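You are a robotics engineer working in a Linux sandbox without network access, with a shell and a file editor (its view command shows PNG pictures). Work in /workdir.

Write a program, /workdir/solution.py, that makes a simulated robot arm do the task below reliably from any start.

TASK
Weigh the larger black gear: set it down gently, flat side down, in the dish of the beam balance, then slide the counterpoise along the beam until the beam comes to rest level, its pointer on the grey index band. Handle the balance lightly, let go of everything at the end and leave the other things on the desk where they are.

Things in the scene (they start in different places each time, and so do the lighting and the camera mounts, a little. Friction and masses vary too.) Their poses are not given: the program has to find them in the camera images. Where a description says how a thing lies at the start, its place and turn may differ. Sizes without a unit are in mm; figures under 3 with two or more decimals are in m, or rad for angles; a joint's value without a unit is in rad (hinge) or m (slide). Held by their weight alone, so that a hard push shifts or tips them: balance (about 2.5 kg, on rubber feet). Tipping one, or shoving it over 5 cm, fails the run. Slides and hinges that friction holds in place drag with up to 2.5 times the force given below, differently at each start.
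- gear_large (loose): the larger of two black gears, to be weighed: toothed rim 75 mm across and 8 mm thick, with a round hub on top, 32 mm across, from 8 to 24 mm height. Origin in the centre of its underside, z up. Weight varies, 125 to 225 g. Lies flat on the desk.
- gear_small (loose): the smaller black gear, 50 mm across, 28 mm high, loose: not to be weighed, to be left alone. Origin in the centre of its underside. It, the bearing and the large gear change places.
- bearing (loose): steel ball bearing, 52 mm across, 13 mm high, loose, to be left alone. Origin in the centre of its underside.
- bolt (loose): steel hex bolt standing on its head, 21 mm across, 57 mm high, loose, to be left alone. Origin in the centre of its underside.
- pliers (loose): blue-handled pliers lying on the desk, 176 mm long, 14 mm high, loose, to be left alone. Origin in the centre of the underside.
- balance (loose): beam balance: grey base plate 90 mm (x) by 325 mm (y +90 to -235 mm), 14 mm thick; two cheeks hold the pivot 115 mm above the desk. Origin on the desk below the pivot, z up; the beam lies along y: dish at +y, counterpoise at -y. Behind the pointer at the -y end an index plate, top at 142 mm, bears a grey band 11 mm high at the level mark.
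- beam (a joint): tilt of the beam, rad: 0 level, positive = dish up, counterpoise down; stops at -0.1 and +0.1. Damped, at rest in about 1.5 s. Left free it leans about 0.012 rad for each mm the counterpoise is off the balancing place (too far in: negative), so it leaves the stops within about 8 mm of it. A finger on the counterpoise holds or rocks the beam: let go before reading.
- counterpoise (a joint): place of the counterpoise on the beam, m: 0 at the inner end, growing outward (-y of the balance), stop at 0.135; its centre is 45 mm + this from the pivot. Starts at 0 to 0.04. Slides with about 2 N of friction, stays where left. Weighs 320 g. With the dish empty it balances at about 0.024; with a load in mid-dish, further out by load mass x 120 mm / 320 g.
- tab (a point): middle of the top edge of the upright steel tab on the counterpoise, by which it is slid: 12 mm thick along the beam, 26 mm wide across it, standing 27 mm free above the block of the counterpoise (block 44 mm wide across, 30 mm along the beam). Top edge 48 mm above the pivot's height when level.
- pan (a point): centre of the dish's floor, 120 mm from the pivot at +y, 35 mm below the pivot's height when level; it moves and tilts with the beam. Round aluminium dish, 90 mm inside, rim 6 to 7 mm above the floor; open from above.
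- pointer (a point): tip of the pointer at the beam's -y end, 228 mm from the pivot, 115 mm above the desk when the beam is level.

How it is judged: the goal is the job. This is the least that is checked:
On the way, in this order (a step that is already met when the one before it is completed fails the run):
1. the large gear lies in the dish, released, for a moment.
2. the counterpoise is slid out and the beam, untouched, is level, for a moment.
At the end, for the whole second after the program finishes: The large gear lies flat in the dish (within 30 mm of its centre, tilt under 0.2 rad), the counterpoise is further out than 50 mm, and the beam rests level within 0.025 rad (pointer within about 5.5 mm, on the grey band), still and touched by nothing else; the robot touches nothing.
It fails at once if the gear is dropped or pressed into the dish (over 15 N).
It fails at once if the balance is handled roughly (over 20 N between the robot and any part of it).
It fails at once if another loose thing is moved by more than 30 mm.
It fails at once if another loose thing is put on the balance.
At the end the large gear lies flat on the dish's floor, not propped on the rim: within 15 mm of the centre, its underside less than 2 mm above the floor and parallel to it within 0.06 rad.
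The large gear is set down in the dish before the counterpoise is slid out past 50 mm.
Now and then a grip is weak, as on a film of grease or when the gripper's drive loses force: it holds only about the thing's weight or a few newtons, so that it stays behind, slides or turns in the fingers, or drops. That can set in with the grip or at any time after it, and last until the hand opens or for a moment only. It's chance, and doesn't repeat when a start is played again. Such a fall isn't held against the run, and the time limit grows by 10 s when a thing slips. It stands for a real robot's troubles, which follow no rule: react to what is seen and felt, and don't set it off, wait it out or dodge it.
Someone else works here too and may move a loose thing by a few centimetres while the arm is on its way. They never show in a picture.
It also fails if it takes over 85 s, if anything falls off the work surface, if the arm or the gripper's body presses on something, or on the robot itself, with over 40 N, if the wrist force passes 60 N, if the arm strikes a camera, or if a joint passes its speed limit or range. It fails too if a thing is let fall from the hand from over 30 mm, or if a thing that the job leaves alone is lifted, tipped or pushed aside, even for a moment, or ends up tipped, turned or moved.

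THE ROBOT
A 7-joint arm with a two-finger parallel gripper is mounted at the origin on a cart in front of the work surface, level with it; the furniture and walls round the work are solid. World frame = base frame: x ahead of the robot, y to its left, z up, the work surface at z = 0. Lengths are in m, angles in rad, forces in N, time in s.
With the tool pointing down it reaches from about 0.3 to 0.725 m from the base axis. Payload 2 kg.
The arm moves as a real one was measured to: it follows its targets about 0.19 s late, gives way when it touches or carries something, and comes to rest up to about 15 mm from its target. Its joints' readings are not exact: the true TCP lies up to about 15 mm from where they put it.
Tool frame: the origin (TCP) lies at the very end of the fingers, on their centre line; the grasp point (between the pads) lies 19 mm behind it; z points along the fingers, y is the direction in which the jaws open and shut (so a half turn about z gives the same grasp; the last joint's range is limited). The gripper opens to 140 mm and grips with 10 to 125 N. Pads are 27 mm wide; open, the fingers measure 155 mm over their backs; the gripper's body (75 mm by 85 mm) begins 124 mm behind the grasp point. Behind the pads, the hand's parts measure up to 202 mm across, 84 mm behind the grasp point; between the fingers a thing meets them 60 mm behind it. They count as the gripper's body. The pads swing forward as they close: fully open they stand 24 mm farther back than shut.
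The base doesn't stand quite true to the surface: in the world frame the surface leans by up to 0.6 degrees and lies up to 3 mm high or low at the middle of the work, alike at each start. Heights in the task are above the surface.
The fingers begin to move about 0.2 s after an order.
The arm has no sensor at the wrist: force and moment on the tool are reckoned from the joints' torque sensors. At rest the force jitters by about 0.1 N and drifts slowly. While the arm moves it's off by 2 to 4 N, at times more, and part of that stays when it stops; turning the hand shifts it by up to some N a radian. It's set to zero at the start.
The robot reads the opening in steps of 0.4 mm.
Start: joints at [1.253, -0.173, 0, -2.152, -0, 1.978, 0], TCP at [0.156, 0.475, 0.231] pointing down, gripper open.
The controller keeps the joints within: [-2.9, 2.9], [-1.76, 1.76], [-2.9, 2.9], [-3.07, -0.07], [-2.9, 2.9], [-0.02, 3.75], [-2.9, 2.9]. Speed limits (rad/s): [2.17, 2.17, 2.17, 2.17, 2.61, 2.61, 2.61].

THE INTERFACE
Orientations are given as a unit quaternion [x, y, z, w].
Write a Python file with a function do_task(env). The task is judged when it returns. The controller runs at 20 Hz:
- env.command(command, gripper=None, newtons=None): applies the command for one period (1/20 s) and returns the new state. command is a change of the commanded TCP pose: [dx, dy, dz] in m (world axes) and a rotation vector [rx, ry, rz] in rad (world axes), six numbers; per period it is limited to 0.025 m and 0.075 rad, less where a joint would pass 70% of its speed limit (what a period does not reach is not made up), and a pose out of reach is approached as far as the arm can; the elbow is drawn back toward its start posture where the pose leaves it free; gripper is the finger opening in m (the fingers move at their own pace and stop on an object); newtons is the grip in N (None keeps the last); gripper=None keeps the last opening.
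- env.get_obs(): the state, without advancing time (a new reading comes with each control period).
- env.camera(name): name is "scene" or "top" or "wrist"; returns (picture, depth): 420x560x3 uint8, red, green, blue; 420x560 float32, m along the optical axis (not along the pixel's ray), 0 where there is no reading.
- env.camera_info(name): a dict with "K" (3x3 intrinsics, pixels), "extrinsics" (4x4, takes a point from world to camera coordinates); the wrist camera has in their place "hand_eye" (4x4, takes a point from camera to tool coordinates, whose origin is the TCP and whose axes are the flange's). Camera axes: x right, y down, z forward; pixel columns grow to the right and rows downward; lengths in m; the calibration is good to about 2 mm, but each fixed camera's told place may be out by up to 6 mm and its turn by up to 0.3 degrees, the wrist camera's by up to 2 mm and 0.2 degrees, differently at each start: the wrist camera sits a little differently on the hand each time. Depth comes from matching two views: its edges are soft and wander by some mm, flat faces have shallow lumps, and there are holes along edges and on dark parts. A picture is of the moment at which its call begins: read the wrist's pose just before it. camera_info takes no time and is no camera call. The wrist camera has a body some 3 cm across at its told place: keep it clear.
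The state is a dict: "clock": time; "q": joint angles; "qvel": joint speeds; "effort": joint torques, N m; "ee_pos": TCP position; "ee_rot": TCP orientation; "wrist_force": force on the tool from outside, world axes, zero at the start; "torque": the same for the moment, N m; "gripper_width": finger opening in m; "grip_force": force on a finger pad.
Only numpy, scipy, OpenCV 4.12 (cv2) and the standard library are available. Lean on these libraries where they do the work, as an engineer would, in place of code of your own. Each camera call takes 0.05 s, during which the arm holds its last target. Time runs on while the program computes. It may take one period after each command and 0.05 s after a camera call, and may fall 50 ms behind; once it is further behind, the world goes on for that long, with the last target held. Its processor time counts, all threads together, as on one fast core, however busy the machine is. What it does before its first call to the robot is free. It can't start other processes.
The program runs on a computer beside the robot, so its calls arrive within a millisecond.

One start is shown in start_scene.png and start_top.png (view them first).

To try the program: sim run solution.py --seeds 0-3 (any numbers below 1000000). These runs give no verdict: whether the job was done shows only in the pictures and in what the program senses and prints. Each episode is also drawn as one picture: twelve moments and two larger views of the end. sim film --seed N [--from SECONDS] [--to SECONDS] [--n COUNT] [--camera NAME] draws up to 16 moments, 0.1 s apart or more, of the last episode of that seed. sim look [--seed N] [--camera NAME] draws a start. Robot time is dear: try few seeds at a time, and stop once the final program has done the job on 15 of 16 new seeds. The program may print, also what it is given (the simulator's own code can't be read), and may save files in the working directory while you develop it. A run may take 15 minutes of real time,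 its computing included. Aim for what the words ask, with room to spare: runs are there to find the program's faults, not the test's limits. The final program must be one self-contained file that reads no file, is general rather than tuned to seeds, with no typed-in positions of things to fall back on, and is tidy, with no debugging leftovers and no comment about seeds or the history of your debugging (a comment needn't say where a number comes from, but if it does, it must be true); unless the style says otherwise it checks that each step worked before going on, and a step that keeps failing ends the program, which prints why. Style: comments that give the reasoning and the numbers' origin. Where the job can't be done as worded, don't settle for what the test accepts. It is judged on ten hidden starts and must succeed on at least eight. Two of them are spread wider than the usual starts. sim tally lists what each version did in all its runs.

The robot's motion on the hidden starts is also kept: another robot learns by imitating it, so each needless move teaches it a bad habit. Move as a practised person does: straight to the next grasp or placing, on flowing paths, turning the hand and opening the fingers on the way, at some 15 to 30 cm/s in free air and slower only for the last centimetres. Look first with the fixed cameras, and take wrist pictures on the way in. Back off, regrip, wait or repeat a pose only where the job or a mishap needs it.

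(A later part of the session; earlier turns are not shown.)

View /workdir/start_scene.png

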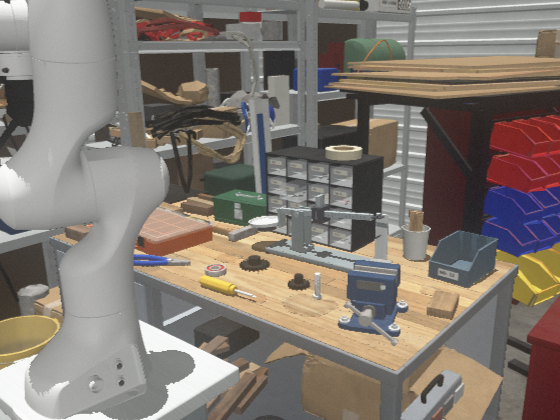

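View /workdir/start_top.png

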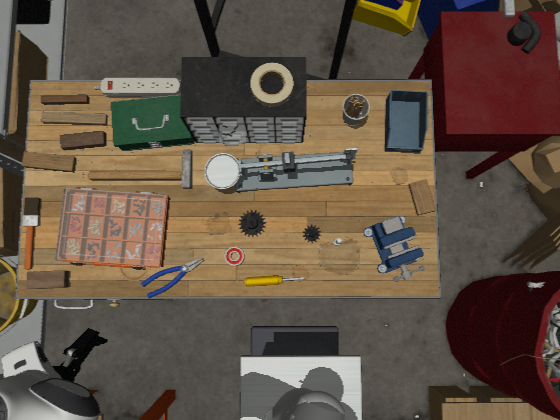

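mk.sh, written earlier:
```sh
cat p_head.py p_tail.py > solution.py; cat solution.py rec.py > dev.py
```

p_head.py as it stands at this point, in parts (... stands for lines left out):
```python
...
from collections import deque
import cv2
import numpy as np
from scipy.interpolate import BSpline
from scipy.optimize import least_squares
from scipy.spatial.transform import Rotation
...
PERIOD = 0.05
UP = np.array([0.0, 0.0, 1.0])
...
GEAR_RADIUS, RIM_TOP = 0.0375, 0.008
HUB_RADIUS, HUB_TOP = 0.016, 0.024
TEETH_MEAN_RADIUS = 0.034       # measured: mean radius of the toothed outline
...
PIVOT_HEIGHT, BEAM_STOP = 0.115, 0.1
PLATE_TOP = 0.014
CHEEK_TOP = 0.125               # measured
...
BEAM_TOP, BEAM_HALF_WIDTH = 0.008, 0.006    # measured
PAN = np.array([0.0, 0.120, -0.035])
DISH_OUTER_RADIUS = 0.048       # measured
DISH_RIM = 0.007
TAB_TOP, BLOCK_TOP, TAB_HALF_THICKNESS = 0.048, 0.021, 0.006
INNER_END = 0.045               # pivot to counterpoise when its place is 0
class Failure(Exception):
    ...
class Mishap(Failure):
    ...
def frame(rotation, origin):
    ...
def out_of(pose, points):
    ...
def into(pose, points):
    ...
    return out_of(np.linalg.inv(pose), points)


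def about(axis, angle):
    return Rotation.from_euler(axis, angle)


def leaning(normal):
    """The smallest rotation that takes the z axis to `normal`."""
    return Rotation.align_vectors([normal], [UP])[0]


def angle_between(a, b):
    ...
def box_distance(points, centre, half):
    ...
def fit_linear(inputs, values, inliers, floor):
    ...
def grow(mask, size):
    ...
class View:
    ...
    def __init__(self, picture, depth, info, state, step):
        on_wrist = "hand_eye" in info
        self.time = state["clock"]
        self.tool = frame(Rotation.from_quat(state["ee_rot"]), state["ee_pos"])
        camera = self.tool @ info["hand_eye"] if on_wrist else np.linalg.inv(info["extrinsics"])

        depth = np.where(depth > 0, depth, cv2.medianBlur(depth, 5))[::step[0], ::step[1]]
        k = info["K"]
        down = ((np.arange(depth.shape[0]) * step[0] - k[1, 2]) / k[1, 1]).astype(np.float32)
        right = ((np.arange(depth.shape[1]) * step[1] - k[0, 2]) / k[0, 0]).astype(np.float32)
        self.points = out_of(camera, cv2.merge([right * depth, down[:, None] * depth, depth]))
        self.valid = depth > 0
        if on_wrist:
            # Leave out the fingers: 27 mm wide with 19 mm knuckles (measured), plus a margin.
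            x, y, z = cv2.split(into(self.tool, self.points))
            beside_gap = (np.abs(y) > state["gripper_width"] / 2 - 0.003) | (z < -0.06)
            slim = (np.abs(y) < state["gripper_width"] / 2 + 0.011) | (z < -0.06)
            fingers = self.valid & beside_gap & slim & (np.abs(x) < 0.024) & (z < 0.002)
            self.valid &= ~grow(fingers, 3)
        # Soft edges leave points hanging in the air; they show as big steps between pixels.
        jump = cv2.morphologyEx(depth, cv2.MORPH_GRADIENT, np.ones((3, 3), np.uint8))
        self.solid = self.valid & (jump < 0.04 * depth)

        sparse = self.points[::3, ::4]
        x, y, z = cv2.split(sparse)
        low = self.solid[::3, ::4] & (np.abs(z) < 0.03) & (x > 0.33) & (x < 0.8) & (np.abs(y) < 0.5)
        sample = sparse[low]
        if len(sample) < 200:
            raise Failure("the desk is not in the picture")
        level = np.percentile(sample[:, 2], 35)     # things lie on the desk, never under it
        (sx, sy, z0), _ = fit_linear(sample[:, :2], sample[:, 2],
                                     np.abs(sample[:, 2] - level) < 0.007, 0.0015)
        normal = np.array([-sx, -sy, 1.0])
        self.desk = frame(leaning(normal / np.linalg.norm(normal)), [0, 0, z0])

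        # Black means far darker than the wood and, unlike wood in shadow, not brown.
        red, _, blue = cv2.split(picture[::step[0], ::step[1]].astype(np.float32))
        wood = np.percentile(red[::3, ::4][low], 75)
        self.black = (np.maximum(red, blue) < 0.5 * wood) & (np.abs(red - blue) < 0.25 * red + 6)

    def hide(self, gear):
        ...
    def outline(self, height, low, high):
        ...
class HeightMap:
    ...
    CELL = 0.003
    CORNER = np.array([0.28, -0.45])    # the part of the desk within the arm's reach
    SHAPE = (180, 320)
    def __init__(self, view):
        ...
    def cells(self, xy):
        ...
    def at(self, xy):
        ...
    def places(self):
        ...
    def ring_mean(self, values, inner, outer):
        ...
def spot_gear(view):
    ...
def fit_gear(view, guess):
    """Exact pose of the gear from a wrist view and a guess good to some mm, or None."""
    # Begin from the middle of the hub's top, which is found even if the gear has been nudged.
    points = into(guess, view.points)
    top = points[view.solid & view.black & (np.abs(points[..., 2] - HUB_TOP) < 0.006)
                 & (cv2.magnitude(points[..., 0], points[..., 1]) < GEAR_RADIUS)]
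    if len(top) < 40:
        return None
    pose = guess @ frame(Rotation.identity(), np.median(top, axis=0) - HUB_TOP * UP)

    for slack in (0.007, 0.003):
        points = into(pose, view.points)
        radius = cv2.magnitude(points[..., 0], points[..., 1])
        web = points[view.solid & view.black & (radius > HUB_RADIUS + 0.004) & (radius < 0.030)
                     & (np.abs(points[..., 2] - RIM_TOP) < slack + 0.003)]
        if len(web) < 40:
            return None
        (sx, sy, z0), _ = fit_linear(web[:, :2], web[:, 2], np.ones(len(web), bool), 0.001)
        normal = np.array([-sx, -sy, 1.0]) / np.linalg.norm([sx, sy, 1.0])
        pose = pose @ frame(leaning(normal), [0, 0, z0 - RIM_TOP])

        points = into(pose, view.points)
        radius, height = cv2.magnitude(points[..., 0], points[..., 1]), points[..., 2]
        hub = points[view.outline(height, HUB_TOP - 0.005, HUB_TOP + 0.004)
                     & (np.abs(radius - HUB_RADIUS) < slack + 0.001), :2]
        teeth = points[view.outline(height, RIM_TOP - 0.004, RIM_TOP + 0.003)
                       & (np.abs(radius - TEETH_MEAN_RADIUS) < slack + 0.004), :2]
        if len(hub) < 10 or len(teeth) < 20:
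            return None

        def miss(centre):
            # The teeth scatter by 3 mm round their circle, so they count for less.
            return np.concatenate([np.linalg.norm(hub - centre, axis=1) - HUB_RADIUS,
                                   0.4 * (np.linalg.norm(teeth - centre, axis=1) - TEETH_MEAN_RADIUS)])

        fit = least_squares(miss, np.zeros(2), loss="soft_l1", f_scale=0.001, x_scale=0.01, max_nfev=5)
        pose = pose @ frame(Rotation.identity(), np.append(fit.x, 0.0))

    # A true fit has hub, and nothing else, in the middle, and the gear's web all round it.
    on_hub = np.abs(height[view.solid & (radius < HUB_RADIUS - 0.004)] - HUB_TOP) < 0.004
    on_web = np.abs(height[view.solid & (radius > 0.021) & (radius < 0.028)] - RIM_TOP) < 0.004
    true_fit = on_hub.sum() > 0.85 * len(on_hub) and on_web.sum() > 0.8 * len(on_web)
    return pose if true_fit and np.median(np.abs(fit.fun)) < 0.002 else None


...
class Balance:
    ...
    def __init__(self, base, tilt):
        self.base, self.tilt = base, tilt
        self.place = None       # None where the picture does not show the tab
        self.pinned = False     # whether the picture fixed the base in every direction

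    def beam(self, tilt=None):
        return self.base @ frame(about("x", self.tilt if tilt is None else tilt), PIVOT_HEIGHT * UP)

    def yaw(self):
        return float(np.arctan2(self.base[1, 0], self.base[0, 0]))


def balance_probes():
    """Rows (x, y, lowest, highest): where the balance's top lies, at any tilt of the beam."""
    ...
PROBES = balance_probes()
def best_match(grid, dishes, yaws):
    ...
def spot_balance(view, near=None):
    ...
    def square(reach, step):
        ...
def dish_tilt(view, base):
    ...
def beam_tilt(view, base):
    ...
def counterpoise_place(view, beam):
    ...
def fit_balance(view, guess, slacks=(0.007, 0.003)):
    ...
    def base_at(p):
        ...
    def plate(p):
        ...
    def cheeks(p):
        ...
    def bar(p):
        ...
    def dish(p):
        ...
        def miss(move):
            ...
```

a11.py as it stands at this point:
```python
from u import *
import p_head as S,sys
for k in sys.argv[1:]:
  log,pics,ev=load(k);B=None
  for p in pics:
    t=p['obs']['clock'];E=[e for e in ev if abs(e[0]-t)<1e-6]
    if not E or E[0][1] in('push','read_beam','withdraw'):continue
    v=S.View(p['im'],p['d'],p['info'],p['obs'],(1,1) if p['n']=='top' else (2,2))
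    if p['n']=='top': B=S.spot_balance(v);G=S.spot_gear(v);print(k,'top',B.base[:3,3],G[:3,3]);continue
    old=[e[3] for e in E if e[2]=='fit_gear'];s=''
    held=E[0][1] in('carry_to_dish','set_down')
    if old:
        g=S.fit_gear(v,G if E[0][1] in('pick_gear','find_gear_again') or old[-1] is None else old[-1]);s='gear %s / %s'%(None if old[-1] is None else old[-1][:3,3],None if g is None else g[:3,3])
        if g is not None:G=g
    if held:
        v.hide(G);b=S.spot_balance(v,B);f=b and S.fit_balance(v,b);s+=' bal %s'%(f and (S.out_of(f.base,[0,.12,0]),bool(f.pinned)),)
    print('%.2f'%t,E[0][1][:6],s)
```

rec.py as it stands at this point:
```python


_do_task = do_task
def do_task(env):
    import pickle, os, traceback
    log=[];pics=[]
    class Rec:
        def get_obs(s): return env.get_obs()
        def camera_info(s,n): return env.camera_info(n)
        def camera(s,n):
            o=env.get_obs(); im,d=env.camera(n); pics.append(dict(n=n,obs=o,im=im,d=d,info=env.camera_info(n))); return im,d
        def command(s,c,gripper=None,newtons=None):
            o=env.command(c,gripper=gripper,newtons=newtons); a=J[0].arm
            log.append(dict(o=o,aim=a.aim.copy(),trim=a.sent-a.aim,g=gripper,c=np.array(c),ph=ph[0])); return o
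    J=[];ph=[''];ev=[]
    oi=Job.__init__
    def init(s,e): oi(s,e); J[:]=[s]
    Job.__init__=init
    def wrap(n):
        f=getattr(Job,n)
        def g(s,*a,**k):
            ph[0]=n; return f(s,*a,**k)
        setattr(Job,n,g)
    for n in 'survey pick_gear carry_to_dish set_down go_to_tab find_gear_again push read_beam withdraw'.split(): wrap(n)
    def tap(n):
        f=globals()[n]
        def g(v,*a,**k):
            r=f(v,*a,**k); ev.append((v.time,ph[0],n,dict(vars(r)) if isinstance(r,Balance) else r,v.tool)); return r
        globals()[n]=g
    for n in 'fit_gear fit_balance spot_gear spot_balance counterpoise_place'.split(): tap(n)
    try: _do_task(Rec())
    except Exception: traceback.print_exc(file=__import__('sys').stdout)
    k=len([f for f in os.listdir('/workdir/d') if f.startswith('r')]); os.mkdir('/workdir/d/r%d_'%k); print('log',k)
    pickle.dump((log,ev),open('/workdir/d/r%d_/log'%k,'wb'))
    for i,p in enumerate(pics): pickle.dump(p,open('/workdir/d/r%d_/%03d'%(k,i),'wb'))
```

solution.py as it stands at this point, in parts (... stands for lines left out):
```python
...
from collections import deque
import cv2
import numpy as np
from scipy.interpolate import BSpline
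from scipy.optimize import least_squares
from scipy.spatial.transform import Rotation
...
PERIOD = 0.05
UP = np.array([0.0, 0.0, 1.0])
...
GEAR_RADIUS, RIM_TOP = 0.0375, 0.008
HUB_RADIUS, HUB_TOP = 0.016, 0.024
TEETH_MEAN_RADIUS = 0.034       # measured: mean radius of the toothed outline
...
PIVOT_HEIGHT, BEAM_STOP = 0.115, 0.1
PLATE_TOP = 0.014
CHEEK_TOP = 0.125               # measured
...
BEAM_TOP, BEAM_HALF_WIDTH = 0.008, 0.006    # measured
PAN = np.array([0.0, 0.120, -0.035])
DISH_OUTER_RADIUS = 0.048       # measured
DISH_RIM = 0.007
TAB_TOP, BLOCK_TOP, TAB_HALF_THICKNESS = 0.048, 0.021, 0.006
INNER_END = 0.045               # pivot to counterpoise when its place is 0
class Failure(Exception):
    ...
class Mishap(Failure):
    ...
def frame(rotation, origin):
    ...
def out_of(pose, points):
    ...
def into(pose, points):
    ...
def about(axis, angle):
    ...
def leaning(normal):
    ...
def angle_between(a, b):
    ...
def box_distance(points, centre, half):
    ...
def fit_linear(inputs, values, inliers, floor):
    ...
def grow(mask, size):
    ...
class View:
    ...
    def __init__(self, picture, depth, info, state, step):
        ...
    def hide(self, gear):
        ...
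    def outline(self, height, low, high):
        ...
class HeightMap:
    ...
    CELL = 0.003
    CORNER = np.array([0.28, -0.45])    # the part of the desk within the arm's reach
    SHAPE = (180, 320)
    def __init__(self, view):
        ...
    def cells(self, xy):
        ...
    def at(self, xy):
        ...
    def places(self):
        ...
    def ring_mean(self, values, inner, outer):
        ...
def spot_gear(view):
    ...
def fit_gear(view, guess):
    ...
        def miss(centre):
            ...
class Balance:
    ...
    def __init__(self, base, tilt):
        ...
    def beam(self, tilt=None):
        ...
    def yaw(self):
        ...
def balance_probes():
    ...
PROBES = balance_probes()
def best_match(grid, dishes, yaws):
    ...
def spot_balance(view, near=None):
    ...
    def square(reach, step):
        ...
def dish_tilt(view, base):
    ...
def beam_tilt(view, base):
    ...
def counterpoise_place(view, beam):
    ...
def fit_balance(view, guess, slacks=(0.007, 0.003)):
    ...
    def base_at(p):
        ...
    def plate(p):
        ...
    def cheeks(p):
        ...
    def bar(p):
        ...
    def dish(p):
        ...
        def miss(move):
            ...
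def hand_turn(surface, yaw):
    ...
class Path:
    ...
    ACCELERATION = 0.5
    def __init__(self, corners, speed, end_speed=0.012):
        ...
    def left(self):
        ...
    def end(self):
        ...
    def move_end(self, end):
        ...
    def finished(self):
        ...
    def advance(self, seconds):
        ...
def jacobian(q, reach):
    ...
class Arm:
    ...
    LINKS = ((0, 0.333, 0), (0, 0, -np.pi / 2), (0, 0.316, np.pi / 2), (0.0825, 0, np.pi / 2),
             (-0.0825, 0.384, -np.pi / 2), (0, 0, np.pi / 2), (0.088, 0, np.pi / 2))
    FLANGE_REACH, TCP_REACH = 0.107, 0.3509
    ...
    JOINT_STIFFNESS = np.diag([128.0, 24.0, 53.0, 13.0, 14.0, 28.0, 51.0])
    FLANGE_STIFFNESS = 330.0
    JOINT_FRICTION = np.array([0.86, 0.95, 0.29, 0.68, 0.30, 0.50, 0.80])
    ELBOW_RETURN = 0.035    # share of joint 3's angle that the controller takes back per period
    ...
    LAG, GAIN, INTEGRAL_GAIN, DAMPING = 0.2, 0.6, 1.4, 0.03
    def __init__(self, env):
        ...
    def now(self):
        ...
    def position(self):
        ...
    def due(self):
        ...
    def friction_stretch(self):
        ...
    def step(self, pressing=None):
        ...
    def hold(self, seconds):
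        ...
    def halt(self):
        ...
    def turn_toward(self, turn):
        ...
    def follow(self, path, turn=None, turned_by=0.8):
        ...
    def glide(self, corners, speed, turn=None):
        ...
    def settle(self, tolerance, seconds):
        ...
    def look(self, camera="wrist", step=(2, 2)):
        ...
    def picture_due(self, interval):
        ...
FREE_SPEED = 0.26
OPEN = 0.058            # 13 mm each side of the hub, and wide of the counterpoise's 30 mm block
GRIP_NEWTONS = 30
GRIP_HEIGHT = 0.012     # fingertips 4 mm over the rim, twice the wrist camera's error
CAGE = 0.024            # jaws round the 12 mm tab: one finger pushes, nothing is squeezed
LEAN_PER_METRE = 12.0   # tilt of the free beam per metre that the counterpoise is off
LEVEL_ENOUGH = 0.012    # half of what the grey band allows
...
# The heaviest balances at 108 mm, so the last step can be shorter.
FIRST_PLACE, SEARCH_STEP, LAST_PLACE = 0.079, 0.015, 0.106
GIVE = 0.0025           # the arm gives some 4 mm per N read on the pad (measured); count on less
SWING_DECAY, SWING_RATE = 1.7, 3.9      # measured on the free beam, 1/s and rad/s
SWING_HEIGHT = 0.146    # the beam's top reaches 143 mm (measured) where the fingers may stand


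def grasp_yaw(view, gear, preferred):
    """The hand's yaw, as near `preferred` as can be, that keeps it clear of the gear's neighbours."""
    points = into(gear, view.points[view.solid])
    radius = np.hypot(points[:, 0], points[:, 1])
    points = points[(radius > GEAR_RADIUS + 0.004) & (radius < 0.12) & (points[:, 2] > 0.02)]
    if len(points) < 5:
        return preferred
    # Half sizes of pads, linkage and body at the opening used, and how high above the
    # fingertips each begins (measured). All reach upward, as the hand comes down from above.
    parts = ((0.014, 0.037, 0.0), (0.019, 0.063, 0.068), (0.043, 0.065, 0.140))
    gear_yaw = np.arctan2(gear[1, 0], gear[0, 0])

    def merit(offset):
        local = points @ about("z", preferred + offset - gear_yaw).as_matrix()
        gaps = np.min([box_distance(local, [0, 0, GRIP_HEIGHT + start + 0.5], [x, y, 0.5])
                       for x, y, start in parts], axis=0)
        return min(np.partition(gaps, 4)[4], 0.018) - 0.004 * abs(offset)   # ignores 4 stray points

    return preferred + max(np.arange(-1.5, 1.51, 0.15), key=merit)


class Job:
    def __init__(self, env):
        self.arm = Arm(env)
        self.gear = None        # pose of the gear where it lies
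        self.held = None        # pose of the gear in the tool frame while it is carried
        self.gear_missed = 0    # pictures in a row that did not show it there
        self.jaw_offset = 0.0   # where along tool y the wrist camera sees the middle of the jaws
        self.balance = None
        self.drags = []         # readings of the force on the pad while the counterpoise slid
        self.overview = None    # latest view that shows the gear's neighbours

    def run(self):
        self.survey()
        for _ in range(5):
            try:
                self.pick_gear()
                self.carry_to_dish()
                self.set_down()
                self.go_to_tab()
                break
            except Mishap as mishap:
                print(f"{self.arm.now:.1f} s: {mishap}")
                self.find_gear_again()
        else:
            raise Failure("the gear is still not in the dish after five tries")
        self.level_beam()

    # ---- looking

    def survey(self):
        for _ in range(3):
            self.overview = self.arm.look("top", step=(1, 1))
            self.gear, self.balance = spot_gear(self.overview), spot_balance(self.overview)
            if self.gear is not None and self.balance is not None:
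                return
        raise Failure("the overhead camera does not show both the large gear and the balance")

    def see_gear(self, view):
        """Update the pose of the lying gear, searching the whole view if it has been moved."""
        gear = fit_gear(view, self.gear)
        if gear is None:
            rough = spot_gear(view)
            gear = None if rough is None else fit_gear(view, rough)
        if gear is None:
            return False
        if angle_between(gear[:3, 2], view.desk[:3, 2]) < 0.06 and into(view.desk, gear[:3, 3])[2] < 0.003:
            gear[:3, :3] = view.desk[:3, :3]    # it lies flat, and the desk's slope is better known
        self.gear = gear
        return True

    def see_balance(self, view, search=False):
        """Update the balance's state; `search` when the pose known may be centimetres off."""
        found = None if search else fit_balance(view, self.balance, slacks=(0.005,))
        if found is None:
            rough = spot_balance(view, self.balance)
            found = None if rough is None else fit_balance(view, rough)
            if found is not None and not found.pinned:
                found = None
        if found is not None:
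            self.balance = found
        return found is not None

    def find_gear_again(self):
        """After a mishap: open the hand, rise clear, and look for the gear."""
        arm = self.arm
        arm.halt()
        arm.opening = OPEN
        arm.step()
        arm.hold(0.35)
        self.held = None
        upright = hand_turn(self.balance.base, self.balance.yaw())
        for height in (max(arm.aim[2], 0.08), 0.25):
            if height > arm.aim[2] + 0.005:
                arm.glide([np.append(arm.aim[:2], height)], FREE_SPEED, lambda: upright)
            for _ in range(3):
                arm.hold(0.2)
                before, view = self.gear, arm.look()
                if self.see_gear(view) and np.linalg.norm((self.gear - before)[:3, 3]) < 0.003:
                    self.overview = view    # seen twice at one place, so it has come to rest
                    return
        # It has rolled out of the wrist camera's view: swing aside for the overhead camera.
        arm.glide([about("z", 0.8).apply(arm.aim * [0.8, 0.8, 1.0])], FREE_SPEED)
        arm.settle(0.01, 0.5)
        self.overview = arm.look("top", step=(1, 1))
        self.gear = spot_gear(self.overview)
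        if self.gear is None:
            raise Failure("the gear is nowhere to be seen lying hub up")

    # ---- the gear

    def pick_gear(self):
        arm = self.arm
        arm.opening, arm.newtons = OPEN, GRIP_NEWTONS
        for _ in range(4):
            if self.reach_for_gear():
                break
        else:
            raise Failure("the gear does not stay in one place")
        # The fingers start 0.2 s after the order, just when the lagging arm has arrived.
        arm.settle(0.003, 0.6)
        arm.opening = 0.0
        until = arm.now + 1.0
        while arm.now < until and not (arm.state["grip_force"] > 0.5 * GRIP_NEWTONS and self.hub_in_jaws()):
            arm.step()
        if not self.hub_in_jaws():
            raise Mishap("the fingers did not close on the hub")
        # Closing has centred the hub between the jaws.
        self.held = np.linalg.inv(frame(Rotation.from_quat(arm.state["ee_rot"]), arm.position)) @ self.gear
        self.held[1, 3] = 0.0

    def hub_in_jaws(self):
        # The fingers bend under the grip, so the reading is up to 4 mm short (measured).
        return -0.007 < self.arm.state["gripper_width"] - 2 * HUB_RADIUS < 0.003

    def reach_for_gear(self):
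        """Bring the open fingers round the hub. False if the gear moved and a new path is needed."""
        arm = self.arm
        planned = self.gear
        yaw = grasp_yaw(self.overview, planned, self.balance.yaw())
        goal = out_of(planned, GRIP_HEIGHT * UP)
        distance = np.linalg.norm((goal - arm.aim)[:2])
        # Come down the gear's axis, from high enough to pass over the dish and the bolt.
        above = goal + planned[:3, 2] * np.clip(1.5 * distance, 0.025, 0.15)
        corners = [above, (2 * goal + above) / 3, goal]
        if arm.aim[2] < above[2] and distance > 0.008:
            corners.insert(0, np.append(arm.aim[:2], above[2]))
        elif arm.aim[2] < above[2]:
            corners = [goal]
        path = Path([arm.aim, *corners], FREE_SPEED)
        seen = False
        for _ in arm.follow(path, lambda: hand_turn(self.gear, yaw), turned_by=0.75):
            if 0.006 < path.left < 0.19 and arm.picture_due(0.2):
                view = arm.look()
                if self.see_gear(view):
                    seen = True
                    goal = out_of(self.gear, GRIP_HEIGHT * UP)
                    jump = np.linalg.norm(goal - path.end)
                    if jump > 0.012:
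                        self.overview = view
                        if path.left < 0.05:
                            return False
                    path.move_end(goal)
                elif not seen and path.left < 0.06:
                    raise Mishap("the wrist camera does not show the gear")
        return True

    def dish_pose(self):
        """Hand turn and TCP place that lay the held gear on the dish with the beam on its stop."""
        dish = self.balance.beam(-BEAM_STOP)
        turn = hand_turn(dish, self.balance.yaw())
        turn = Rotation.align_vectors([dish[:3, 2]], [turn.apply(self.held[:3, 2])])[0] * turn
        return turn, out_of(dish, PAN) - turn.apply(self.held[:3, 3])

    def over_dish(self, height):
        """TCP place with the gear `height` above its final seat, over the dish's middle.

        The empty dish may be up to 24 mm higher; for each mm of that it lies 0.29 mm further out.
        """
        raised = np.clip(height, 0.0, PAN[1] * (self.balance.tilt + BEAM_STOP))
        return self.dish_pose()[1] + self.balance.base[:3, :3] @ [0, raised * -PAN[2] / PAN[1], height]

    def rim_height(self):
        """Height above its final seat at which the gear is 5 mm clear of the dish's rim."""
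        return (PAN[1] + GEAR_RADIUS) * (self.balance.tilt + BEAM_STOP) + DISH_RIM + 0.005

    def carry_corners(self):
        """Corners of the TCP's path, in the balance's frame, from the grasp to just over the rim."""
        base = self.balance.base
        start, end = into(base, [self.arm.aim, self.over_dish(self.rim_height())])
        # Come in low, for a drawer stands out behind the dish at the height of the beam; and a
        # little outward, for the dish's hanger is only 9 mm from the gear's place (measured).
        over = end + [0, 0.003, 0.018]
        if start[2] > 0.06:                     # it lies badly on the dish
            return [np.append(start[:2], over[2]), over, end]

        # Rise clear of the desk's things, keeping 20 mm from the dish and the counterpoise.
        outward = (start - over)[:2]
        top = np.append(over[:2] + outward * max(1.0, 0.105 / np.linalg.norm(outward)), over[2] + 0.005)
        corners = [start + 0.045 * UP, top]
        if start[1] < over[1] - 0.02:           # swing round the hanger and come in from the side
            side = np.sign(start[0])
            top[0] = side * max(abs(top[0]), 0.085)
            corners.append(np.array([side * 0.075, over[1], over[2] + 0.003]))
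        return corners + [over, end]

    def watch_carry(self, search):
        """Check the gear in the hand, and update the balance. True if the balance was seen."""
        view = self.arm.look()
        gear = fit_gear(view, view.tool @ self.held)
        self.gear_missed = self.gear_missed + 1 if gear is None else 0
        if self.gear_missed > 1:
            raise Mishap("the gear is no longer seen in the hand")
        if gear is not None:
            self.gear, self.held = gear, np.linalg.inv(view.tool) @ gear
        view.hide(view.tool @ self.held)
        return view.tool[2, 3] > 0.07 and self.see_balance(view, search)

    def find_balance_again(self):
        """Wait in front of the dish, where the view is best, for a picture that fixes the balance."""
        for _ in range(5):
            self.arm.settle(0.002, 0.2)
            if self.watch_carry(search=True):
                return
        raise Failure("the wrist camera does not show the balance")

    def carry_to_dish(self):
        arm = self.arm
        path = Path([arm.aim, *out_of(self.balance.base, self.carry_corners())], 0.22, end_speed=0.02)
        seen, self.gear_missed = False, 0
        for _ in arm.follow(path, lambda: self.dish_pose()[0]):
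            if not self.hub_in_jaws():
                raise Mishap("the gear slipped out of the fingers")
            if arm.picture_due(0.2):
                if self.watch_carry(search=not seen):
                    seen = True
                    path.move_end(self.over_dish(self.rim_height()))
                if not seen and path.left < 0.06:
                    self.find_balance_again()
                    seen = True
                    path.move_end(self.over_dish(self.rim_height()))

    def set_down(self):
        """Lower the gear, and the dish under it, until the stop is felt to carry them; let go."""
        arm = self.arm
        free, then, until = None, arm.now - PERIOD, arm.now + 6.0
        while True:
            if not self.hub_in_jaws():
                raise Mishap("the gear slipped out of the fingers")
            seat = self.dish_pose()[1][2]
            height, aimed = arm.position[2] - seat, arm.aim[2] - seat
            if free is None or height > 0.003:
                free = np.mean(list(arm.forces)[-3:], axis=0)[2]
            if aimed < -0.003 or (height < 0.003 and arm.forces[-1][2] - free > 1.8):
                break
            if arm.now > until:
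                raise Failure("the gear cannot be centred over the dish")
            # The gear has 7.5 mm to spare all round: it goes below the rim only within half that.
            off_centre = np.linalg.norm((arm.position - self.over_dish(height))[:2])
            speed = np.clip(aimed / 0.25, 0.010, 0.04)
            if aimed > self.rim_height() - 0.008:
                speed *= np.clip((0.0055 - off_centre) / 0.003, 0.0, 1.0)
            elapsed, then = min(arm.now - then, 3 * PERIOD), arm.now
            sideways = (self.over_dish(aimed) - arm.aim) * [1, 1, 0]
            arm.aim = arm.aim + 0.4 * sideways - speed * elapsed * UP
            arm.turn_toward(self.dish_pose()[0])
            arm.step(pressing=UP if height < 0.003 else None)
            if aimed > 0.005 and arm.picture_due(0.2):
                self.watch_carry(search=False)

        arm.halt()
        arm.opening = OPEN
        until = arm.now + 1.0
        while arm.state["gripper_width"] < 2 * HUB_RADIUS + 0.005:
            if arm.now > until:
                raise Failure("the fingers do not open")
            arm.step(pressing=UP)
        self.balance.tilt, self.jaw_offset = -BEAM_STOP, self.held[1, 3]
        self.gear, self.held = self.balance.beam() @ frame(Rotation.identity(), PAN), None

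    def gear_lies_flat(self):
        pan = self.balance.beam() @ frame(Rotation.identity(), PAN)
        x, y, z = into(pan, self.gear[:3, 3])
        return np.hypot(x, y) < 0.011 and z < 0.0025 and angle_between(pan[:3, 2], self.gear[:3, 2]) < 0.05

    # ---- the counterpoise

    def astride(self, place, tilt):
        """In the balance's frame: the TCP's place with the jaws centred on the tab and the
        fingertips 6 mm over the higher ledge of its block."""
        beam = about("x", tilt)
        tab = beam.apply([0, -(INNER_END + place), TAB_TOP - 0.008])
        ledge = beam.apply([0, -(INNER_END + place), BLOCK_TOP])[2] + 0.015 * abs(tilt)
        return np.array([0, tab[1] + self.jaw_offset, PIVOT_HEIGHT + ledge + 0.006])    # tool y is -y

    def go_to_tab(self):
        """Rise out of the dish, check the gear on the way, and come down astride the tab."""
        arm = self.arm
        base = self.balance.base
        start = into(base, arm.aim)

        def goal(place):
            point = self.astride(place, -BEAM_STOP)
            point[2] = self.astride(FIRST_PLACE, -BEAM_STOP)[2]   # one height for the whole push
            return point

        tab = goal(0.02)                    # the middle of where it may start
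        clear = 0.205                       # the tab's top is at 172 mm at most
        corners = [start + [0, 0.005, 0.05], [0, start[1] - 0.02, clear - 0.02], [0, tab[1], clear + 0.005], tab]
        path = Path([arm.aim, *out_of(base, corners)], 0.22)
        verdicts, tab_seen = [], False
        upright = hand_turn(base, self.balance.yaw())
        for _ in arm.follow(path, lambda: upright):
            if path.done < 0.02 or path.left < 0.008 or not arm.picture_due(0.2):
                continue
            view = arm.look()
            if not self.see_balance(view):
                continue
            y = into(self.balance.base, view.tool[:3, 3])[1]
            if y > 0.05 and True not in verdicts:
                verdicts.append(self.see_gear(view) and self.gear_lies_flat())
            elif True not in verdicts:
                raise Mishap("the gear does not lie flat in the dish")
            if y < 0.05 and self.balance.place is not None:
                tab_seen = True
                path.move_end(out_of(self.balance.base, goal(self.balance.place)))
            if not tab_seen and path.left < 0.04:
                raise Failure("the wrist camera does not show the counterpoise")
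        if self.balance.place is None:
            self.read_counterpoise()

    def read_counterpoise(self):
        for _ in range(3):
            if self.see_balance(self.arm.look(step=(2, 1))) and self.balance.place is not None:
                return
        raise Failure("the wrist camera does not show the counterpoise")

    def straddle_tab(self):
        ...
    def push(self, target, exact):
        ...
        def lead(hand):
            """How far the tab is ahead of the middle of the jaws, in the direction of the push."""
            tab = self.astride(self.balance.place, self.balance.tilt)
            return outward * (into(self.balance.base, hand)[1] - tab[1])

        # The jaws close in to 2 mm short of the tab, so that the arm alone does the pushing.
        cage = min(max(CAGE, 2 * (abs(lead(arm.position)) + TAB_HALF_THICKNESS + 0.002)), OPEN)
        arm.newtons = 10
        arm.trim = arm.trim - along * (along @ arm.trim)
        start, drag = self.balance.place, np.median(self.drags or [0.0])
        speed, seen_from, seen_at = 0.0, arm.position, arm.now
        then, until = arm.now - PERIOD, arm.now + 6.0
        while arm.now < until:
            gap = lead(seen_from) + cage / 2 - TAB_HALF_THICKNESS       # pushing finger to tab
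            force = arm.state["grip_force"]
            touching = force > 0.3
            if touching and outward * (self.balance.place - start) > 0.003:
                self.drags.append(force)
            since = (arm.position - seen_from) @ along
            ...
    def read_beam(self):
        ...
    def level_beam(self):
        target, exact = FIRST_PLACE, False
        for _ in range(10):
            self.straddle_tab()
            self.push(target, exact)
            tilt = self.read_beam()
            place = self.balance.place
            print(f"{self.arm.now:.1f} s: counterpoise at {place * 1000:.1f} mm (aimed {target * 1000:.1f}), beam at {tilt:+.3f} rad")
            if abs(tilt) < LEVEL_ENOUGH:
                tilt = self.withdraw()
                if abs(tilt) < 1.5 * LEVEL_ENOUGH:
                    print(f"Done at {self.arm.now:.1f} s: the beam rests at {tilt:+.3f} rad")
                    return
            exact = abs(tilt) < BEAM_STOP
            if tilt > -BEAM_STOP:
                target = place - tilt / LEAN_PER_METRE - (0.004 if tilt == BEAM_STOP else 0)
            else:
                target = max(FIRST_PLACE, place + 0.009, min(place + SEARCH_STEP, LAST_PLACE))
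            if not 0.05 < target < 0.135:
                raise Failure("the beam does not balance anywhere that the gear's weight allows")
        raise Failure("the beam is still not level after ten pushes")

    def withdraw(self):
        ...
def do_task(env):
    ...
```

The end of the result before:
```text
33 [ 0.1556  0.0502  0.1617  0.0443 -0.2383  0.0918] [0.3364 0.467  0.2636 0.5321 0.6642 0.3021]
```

```bash
cd /workdir; python3 - <<'E'
s=open('p_head.py').read()
a=s.index("    # Begin from the middle of the hub's top");b=s.index("    for slack in (0.007, 0.003):\n        points = into(pose")
s=s[:a]+'''    # Begin from the middle of the hub's top, the highest black face near the guess. That finds
    # the gear even if it has been nudged aside or has slid down in the fingers.
    points = into(guess, view.points)
    near = points[view.solid & view.black & (np.abs(points[..., 2] - 0.012) < 0.022)
                  & (cv2.magnitude(points[..., 0], points[..., 1]) < GEAR_RADIUS)]
    if len(near) < 100:
        return None
    top = near[np.abs(near[:, 2] - np.percentile(near[:, 2], 93)) < 0.005]
    pose = guess @ frame(Rotation.identity(), np.median(top, axis=0) - HUB_TOP * UP)

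'''+s[b:]
s=s.replace("Exact pose of the gear from a wrist view and a guess good to some mm, or None.","Exact pose of the gear from a wrist view and a guess good to 2 cm, or None.")
open('p_head.py','w').write(s)

s=open('p_tail.py').read()
a=s.index('def grasp_yaw');b=s.index('    # ---- the counterpoise')
s=s[:a]+'''def grasp_yaw(obstacles, gear, preferred):
    """The hand's yaw, as near `preferred` as can be, that keeps it clear of the gear's neighbours."""
    points = into(gear, obstacles)
    radius = np.hypot(points[:, 0], points[:, 1])
    points = points[(radius > GEAR_RADIUS) & (radius < 0.12) & (points[:, 2] > 0.015)]
    if len(points) < 5:
        return preferred
    # Half sizes of pads, linkage and body at the opening used, and how high above the
    # fingertips each begins (measured). All reach upward, as the hand comes down from above.
    parts = ((0.014, 0.037, 0.0), (0.019, 0.063, 0.068), (0.043, 0.065, 0.140))
    gear_yaw = np.arctan2(gear[1, 0], gear[0, 0])

    def merit(offset):
        local = points @ about("z", preferred + offset - gear_yaw).as_matrix()
        gaps = np.min([box_distance(local, [0, 0, GRIP_HEIGHT + start + 0.5], [x, y, 0.5])
                       for x, y, start in parts], axis=0)
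        return min(np.partition(gaps, 4)[4], 0.018) - 0.004 * abs(offset)   # ignores 4 stray points

    return preferred + max(np.arange(-1.5, 1.51, 0.15), key=merit)


class Job:
    """The steps of the weighing, and what is known about the scene."""

    def __init__(self, env):
        self.arm = Arm(env)
        self.balance = None
        self.obstacles = None   # points on everything that stands on the desk but the gear
        self.gear = None        # pose of the gear
        self.in_dish = False    # whether it has been seen to lie flat in the dish
        self.held = None        # its pose in the tool frame while it is carried
        self.picked_from = None     # the pose it lay in, and the hand's yaw on taking it
        self.trail = []         # the way it has been carried from there
        self.jaw_offset = 0.0   # where along tool y the wrist camera sees the middle of the jaws
        self.drags = []         # readings of the force on the pad while the counterpoise slid

    def run(self):
        self.survey()
        for attempt in range(6):
            try:
                if attempt:
                    self.recover()
                if not self.in_dish:
                    self.pick_gear()
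                    self.carry_to_dish()
                    self.set_down()
                self.go_to_tab()
                break
            except Mishap as mishap:
                print(f"{self.arm.now:.1f} s: {mishap}")
        else:
            raise Failure("the gear is still not in the dish after six tries")
        self.level_beam()

    # ---- looking

    def survey(self):
        for _ in range(3):
            view = self.arm.look("top", step=(1, 1))
            self.gear, self.balance = spot_gear(view), spot_balance(view)
            if self.gear is not None and self.balance is not None:
                x, y, z = cv2.split(into(self.gear, view.points))
                standing = (z > 0.018) & (z < 0.3) & (np.hypot(x, y) > GEAR_RADIUS)
                self.obstacles = view.points[view.solid & standing]
                return
        raise Failure("the overhead camera does not show both the large gear and the balance")

    def see_gear(self, view):
        """Update the pose of the lying gear, searching the whole view if it has been moved far."""
        gear = fit_gear(view, self.gear)
        if gear is None:
            rough = spot_gear(view)
            gear = None if rough is None else fit_gear(view, rough)
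        if gear is None:
            return False
        if angle_between(gear[:3, 2], view.desk[:3, 2]) < 0.06 and into(view.desk, gear[:3, 3])[2] < 0.003:
            gear[:3, :3] = view.desk[:3, :3]    # it lies flat, and the desk's slope is better known
        self.gear = gear
        return True

    def see_balance(self, view, search=False):
        """Update the balance's state; `search` when the pose known may be centimetres off."""
        found = None if search else fit_balance(view, self.balance, slacks=(0.005,))
        if found is None or not found.pinned:
            rough = spot_balance(view, self.balance)
            fresh = None if rough is None else fit_balance(view, rough)
            if fresh is not None and fresh.pinned:
                found = fresh
        if found is not None:
            self.balance = found
        return found is not None

    # ---- picking the gear up

    def hub_in_jaws(self):
        # The fingers bend under the grip: the hub reads 4 mm short, and 6 mm if it has slid
        # toward their tips (measured).
        return -0.010 < self.arm.state["gripper_width"] - 2 * HUB_RADIUS < 0.003

    def pick_gear(self):
        arm = self.arm
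        arm.opening, arm.newtons = OPEN, GRIP_NEWTONS
        yaw = self.reach_for_gear()
        # The fingers start 0.2 s after the order, just when the lagging arm has arrived.
        arm.settle(0.0045, 0.6)
        arm.opening = 0.0
        until = arm.now + 0.8
        while arm.now < until and arm.state["grip_force"] < 0.5 * GRIP_NEWTONS:
            arm.step()
        if not self.hub_in_jaws():
            raise Mishap("the fingers did not close on the hub")
        self.held = np.linalg.inv(tool_pose(arm.state)) @ self.gear
        self.held[1, 3] = self.jaw_offset       # closing has centred the hub between the jaws
        self.picked_from, self.trail = (self.gear, yaw), []

    def reach_for_gear(self):
        """Bring the open fingers round the hub, following it with the wrist camera. Returns the yaw."""
        arm = self.arm
        yaw = grasp_yaw(self.obstacles, self.gear, self.balance.yaw())
        goal, axis = out_of(self.gear, GRIP_HEIGHT * UP), self.gear[:3, 2]
        distance = np.linalg.norm((goal - arm.aim)[:2])
        # Come down the gear's axis, from high enough to pass over the dish and the bolt.
        above = goal + axis * np.clip(1.5 * distance, 0.025, 0.14)
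        corners = [above, goal + 0.01 * axis, goal]
        if arm.aim[2] < above[2]:
            corners = [np.append(arm.aim[:2], above[2]), *corners] if distance > 0.006 else [goal]
        path = Path([arm.aim, *corners], FREE_SPEED)
        seen = distance < 0.05      # from so near, it was the wrist camera that found it
        for _ in arm.follow(path, lambda: hand_turn(self.gear, yaw), turned_by=0.75):
            if not (0.006 < path.left < 0.19 and arm.picture_due(0.2)):
                continue
            if self.see_gear(arm.look()):
                seen, goal = True, out_of(self.gear, GRIP_HEIGHT * UP)
                if np.linalg.norm(goal - path.end) > 0.012:
                    if path.left < 0.025:
                        raise Mishap("the gear was moved at the last moment")
                    yaw = grasp_yaw(self.obstacles, self.gear, self.balance.yaw())
                path.move_end(goal)
            elif not seen and path.left < 0.06:
                raise Mishap("the wrist camera does not show the gear")
        return yaw

    # ---- carrying it to the dish

    def laying_pose(self, surface, yaw):
        """Hand turn and TCP place that lay the held gear on the origin of the frame `surface`."""
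        turn = hand_turn(surface, yaw)
        turn = Rotation.align_vectors([surface[:3, 2]], [turn.apply(self.held[:3, 2])])[0] * turn
        return turn, surface[:3, 3] - turn.apply(self.held[:3, 3])

    def dish_pose(self):
        """The same for the dish as it will be under the gear's weight: down on its stop."""
        return self.laying_pose(self.balance.pan(-BEAM_STOP), self.balance.yaw())

'''+s[s.index('    def over_dish'):s.index('    def watch_carry')]+'''    def feel_grip(self):
        self.trail.append(self.arm.aim)
        if not self.hub_in_jaws():
            raise Mishap("the gear slipped out of the fingers")

    def watch_carry(self, search):
        """Look at the gear in the hand and at the balance. True if the balance was seen."""
        view = self.arm.look()
        gear = fit_gear(view, view.tool @ self.held)
        if gear is not None:
            before, self.held = self.held, np.linalg.inv(view.tool) @ gear
            self.gear, self.jaw_offset = gear, self.held[1, 3]
            # A grip that has given way is best renewed at once. Once well on the way the dish
            # is as near as the desk, and a gear that has only slid is set down as it hangs.
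            slid = len(self.trail) > 1 and self.held[2, 3] - before[2, 3] > 0.003
            just_lifted = np.linalg.norm((gear - self.picked_from[0])[:2, 3]) < 0.04
            if (slid and just_lifted) or angle_between(self.held[:3, 2], -UP) > 0.15:
                raise Mishap("the gear has shifted in the fingers")
        view.hide(view.tool @ self.held)
        return view.tool[2, 3] > 0.07 and self.see_balance(view, search)

    def wait_for_balance(self):
        """Stop in front of the dish, where the view is best, until a picture fixes the balance."""
        for _ in range(5):
            self.arm.settle(0.002, 0.2)
            if self.watch_carry(search=True):
                return
        raise Failure("the wrist camera does not show the balance")

    def carry_to_dish(self):
        arm = self.arm
        path = Path([arm.aim, *out_of(self.balance.base, self.carry_corners())], 0.22, end_speed=0.025)
        seen = False
        for _ in arm.follow(path, lambda: self.dish_pose()[0]):
            self.feel_grip()
            if not arm.picture_due(0.2):
                continue
            if self.watch_carry(search=not seen):
                seen = True
            elif not seen and path.left < 0.06 and path.done > 0.02:
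                self.wait_for_balance()
                seen = True
            if seen:
                path.move_end(self.over_dish(self.rim_height()))

    def set_down(self):
        """Lower the gear, and the dish under it, until the stop is felt to carry them; let go."""
        arm = self.arm
        free, then, until = None, arm.now - PERIOD, arm.now + 6.0
        while True:
            self.feel_grip()
            turn, seat = self.dish_pose()
            height, aimed = arm.position[2] - seat[2], arm.aim[2] - seat[2]
            # The force reading wanders, so contact is a rise over what it was just before. Should
            # none be felt, the order goes 3 mm deep, which presses with some 5 N of the 15 allowed.
            if free is None or height > 0.003:
                free = np.mean(list(arm.forces)[-3:], axis=0)[2]
            if aimed < -0.003 or (height < 0.003 and arm.forces[-1][2] - free > 1.8):
                break
            if arm.now > until:
                raise Failure("the gear cannot be centred over the dish")
            speed = np.clip(aimed / 0.25, 0.010, 0.04)
            if aimed > self.rim_height() - 0.008:
                # The gear has 7.5 mm to spare all round: it passes the rim only when within that.
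                off_centre = np.linalg.norm((arm.position - self.over_dish(height))[:2])
                speed *= np.clip((0.0055 - off_centre) / 0.003, 0.0, 1.0)
            elapsed, then = min(arm.now - then, 3 * PERIOD), arm.now
            sideways = (self.over_dish(aimed) - arm.aim) * [1, 1, 0]
            arm.aim = arm.aim + 0.4 * sideways - speed * elapsed * UP
            arm.turn_toward(turn)
            arm.step(pressing=UP if height < 0.003 else None)
            if aimed > 0.005 and arm.picture_due(0.2):
                self.watch_carry(search=False)
        if height > 0.004:
            raise Mishap("the gear has come to stand on the dish's rim")
        arm.halt()
        self.let_go()
        self.balance.tilt = -BEAM_STOP
        self.gear = self.balance.pan()

    def let_go(self):
        arm = self.arm
        arm.opening, self.held = OPEN, None
        until = arm.now + 1.0
        while arm.state["gripper_width"] < 2 * HUB_RADIUS + 0.005:
            if arm.now > until:
                raise Failure("the fingers do not open")
            arm.step(pressing=UP)

    def gear_lies_flat(self, view):
        """Whether the view shows it flat on the dish's floor, well within what is asked."""
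        if not self.see_gear(view):
            return False
        pan = self.balance.pan()
        x, y, z = into(pan, self.gear[:3, 3])
        return np.hypot(x, y) < 0.011 and z < 0.002 and angle_between(pan[:3, 2], self.gear[:3, 2]) < 0.05

    # ---- mishaps

    def put_back(self):
        """Carry the gear back the way it came and lay it where it lay."""
        arm = self.arm
        turn, goal = self.laying_pose(*self.picked_from)
        corners = [arm.aim]
        for point in reversed(self.trail):
            if np.linalg.norm(point - corners[-1]) > 0.03 and point[2] > goal[2] + 0.03:
                corners.append(point)
        for _ in arm.follow(Path([*corners, goal], 0.2), lambda: turn):
            if not self.hub_in_jaws():
                return
        arm.settle(0.002, 0.4)
        self.gear = self.picked_from[0]

    def recover(self):
        """Get the hand empty and open, then find the gear, rising higher until it shows."""
        arm = self.arm
        if self.held is not None and self.hub_in_jaws():
            self.put_back()
        self.let_go()
        upright = hand_turn(self.balance.base, self.balance.yaw())
        for height in (0.0, 0.12, 0.25):
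            if height > arm.aim[2]:
                arm.glide([np.append(arm.aim[:2], height)], FREE_SPEED, lambda: upright)
            for _ in range(3):
                arm.hold(0.1)
                before, view = self.gear, arm.look()
                # Seen twice at one place, it has come to rest.
                if self.see_gear(view) and np.linalg.norm((self.gear - before)[:3, 3]) < 0.003:
                    self.in_dish = (self.gear[2, 3] > 0.05 and self.see_balance(view)
                                    and self.gear_lies_flat(view))
                    return
        # It has rolled out of the wrist camera's view: swing aside for the overhead camera.
        arm.glide([about("z", 0.8).apply(arm.aim * [0.8, 0.8, 1.0])], FREE_SPEED)
        arm.settle(0.01, 0.5)
        self.gear = spot_gear(arm.look("top", step=(1, 1)))
        if self.gear is None:
            raise Failure("the gear is nowhere to be seen lying hub up")

'''+s[b:]
a=s.index('    def go_to_tab');b=s.index('    def read_counterpoise')
s=s[:a]+'''    def go_to_tab(self):
        """Rise out of the dish, check the gear on the way, and come down astride the tab."""
        arm, base = self.arm, self.balance.base
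        start = into(base, arm.aim)

        def goal(place):
            # One height serves the whole first push.
            return np.append(self.astride(place, -BEAM_STOP)[:2], self.astride(FIRST_PLACE, -BEAM_STOP)[2])

        tab = goal(0.02)        # the middle of the range in which it starts
        clear = 0.21            # the tab's top is at 172 mm at most
        corners = [start + [0, 0.005, 0.05], [0, start[1] - 0.02, clear - 0.025], [0, tab[1], clear], tab]
        path = Path([arm.aim, *out_of(base, corners)], 0.22)
        upright, tab_seen = hand_turn(base, self.balance.yaw()), False
        for _ in arm.follow(path, lambda: upright):
            if path.done < 0.02 or path.left < 0.008 or not arm.picture_due(0.2):
                continue
            view = arm.look()
            balance_seen = self.see_balance(view)
            over_dish = into(base, view.tool[:3, 3])[1] > 0.09
            if not self.in_dish:
                self.in_dish = balance_seen and self.gear_lies_flat(view)
                if not self.in_dish and not over_dish:
                    raise Mishap("the gear does not lie flat in the dish")
            if balance_seen and self.balance.place is not None:
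                tab_seen = True
                path.move_end(out_of(self.balance.base, goal(self.balance.place)))
            if not tab_seen and path.left < 0.04:
                raise Failure("the wrist camera does not show the counterpoise")
        if self.balance.place is None:
            self.read_counterpoise()

'''+s[b:]
s=s.replace('''            if touching and outward * (self.balance.place - start) > 0.003:
                self.drags.append(force)
''','''            moved = outward * (self.balance.place - start)
            sliding = touching and moved > 0.0007
            if touching and moved > 0.003:
                self.drags.append(force)
''').replace("- touching * max(since, 0)","- sliding * max(since, 0)").replace("short < touching * pace * COAST","short < sliding * pace * COAST")
s=s.replace('''            self.straddle_tab()
            self.push(target, exact)
''','''            try:
                self.straddle_tab()
                self.push(target, exact)
            except Mishap as mishap:
                print(f"{self.arm.now:.1f} s: {mishap}")
''')
s=s.replace(''' mm (aimed {target * 1000:.1f}), beam''',''' mm, beam''')
s=s.replace('''            exact = abs(tilt) < BEAM_STOP
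            if tilt > -BEAM_STOP:
                target = place - tilt / LEAN_PER_METRE - (0.004 if tilt == BEAM_STOP else 0)
            else:
''','''            exact = abs(tilt) < BEAM_STOP
            if exact:
                target = place - tilt / LEAN_PER_METRE
            elif tilt > 0:
                target = place - 0.012      # 8 mm or more too far out
            else:
''')
s=s.replace("(-2.4 + 4.6j, -1.7 + 3.9j)","(-2.4 + 4.3j, -1.7 + 3.9j)")
open('p_tail.py','w').write(s)

s=open('p_head.py').read()
s=s.replace('''def leaning(''','''def tool_pose(state):
    return frame(Rotation.from_quat(state["ee_rot"]), state["ee_pos"])


def leaning(''').replace('self.tool = frame(Rotation.from_quat(state["ee_rot"]), state["ee_pos"])','self.tool = tool_pose(state)')
s=s.replace('''    def yaw(self):''','''    def pan(self, tilt=None):
        return self.beam(tilt) @ frame(Rotation.identity(), PAN)

    def yaw(self):''')
open('p_head.py','w').write(s)
s=open('rec.py').read().replace('find_gear_again','recover put_back')
s=s.replace("            o=env.command(c,gripper=gripper","            gripper,newtons=inject(J[0],ph[0],gripper,newtons)\n            o=env.command(c,gripper=gripper")
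s=s.replace("_do_task = do_task","def inject(j,ph,g,n): return g,n\n_do_task = do_task")
open('rec.py','w').write(s)
E
sh mk.sh; python3 a11.py 16 15 3| grep -v "go_to_ $" | cut -c1-100 | grep -v set_do
```

```text
16 top [0.5874 0.0633 0.0003] [0.451  0.006  0.0019]
2.23 pick_g gear [ 0.4668 -0.0001  0.0088] / [ 0.4668 -0.0001  0.0088]
2.48 pick_g gear [ 0.4657 -0.0021  0.0081] / [ 0.4657 -0.0022  0.0081]
2.73 pick_g gear [ 0.4622 -0.0032  0.0074] / [ 0.4622 -0.0032  0.0074]
2.98 pick_g gear [ 0.4618 -0.0034  0.0073] / [ 0.4618 -0.0034  0.0073]
3.23 pick_g gear [ 0.4617 -0.0028  0.0072] / [ 0.4617 -0.0028  0.0072]
4.28 carry_ gear [ 0.4623 -0.0041  0.0071] / [ 0.4623 -0.0041  0.0071] bal None
4.53 carry_ gear [ 0.4625 -0.0046  0.008 ] / [ 0.4625 -0.0046  0.008 ] bal None
4.78 carry_ gear [ 0.4653 -0.0056  0.0324] / [ 0.4654 -0.0056  0.0324] bal (array([0.5844, 0.1831, 0
5.03 carry_ gear None / None bal None
5.28 carry_ gear None / None bal (array([0.5868, 0.1804, 0.0082]), True)
5.92 find_g gear [0.4728 0.0335 0.0074] / [0.4728 0.0335 0.0075]
6.17 find_g gear [0.4724 0.0333 0.0075] / [0.4724 0.0333 0.0075]
6.42 pick_g gear [0.4727 0.0336 0.0073] / [0.4727 0.0336 0.0073]
6.67 pick_g gear [0.4725 0.0335 0.0073] / [0.4725 0.0335 0.0073]
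6.92 pick_g gear [0.4724 0.0343 0.0073] / [0.4724 0.0343 0.0073]
7.83 carry_ gear [0.4729 0.0314 0.0071] / [0.4729 0.0314 0.0071] bal None
8.07 carry_ gear [0.4727 0.0316 0.0079] / [0.4727 0.0316 0.0079] bal None
8.32 carry_ gear [0.4738 0.0318 0.0314] / [0.4738 0.0318 0.0314] bal (array([0.5821, 0.2211, 0.0076]
8.57 carry_ gear [0.4801 0.0323 0.0821] / [0.4801 0.0323 0.0821] bal (array([0.587 , 0.1779, 0.008 ]
8.82 carry_ gear [0.4763 0.0462 0.0982] / [0.4763 0.0462 0.0982] bal (array([0.586 , 0.1807, 0.0084]
9.07 carry_ gear [0.4854 0.0878 0.1057] / [0.4854 0.0878 0.1057] bal (array([0.5872, 0.1777, 0.0087]
9.32 carry_ gear [0.5022 0.1454 0.1079] / [0.5022 0.1454 0.1079] bal (array([0.5902, 0.1819, 0.0088]
9.58 carry_ gear [0.5288 0.1762 0.1024] / [0.5288 0.1762 0.1024] bal (array([0.5893, 0.1818, 0.0089]
9.83 carry_ gear [0.5707 0.1772 0.1091] / [0.5707 0.1772 0.1091] bal (array([0.5902, 0.1797, 0.0083]
10.08 carry_ gear [0.5884 0.179  0.0955] / [0.5884 0.179  0.0955] bal (array([0.5903, 0.1794, 0.0083
11.48 go_to_ gear [0.5888 0.1747 0.0769] / [0.5888 0.1747 0.0769]
15 top [0.5613 0.0123 0.0052] [0.439  0.006  0.0051]
2.18 pick_g gear [ 0.4286 -0.0224  0.0077] / [ 0.4286 -0.0224  0.0077]
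2.43 pick_g gear [ 0.4272 -0.0236  0.0074] / [ 0.4272 -0.0236  0.0074]
2.68 pick_g gear [ 0.4264 -0.0254  0.007 ] / [ 0.4265 -0.0254  0.007 ]
2.93 pick_g gear [ 0.4255 -0.0251  0.0068] / [ 0.4255 -0.0251  0.0068]
3.18 pick_g gear [ 0.4253 -0.0254  0.0067] / [ 0.4253 -0.0254  0.0067]
3.43 pick_g gear [ 0.4251 -0.0245  0.0067] / [ 0.4251 -0.0245  0.0067]
4.23 carry_ gear [ 0.4257 -0.0227  0.0066] / [ 0.4257 -0.0228  0.0066] bal None
4.48 carry_ gear [ 0.4257 -0.023   0.0066] / [ 0.4257 -0.023   0.0066] bal None
5.93 find_g gear [ 0.4217 -0.01    0.0066] / [ 0.4217 -0.01    0.0066]
6.18 find_g gear [ 0.4219 -0.0101  0.0067] / [ 0.4219 -0.0101  0.0067]
6.43 pick_g gear [ 0.4215 -0.0099  0.0066] / [ 0.4215 -0.0099  0.0066]
6.68 pick_g gear [ 0.4217 -0.0097  0.0067] / [ 0.4217 -0.0097  0.0067]
8.23 carry_ gear [ 0.4226 -0.0077  0.0066] / [ 0.4226 -0.0077  0.0066] bal None
8.48 carry_ gear [ 0.4224 -0.0074  0.0079] / [ 0.4224 -0.0074  0.0079] bal None
8.73 carry_ gear [ 0.4249 -0.0065  0.0335] / [ 0.4249 -0.0065  0.0335] bal (array([0.5087, 0.1767, 0
8.98 carry_ gear [ 0.4293 -0.0066  0.0911] / [ 0.4293 -0.0066  0.0911] bal (array([0.5234, 0.1322, 0
9.23 carry_ gear [0.4272 0.0038 0.1264] / [0.4272 0.0038 0.1264] bal (array([0.5194, 0.1437, 0.0075]
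9.48 carry_ gear [0.4351 0.0399 0.1386] / [0.4351 0.0399 0.1386] bal (array([0.5266, 0.1294, 0.0078]
9.73 carry_ gear [0.4546 0.0936 0.139 ] / [0.4546 0.0936 0.139 ] bal (array([0.5271, 0.13  , 0.0079]
9.98 carry_ gear [0.4855 0.1242 0.1392] / [0.4855 0.1242 0.1392] bal (array([0.5277, 0.1297, 0.0078]
10.23 carry_ gear [0.5197 0.1318 0.1322] / [0.5197 0.1318 0.1322] bal (array([0.5289, 0.1287, 0.0076
12.63 go_to_ gear [0.5288 0.1253 0.0759] / [0.5288 0.1253 0.0759]
3 top [0.6332 0.038  0.0065] [0.472  0.15   0.0075]
1.82 pick_g gear None / None
2.07 pick_g gear None / None
2.32 pick_g gear [0.4721 0.1494 0.0065] / [0.4961 0.1388 0.0073]
2.57 pick_g gear [0.4721 0.1503 0.0058] / [0.4953 0.1388 0.0071]
2.82 pick_g gear [0.4728 0.151  0.0067] / [0.4953 0.1392 0.0072]
5.27 find_g gear [0.4756 0.153  0.0062] / [0.4972 0.1491 0.0068]
5.52 find_g gear [0.4783 0.1535 0.0062] / [0.4973 0.149  0.0068]
5.77 pick_g gear [0.494  0.1499 0.0068] / [0.4973 0.1492 0.0069]
6.02 pick_g gear [0.4971 0.1487 0.0068] / [0.4971 0.1487 0.0068]
6.27 pick_g gear [0.4969 0.1489 0.0066] / [0.4969 0.1489 0.0066]
7.07 carry_ gear [0.4976 0.1493 0.0063] / [0.4976 0.1493 0.0063] bal None
7.32 carry_ gear [0.4974 0.1492 0.0072] / [0.4974 0.1492 0.0072] bal None
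7.57 carry_ gear [0.4941 0.1475 0.0312] / [0.4941 0.1475 0.0312] bal None
7.82 carry_ gear [0.4992 0.1502 0.087 ] / [0.4992 0.1502 0.087 ] bal None
8.07 carry_ gear [0.5072 0.1474 0.1063] / [0.5072 0.1474 0.1063] bal (array([0.64  , 0.1539, 0.0089]
8.32 carry_ gear [0.55   0.1525 0.1179] / [0.55   0.1525 0.1179] bal (array([0.6392, 0.1561, 0.0085]
```

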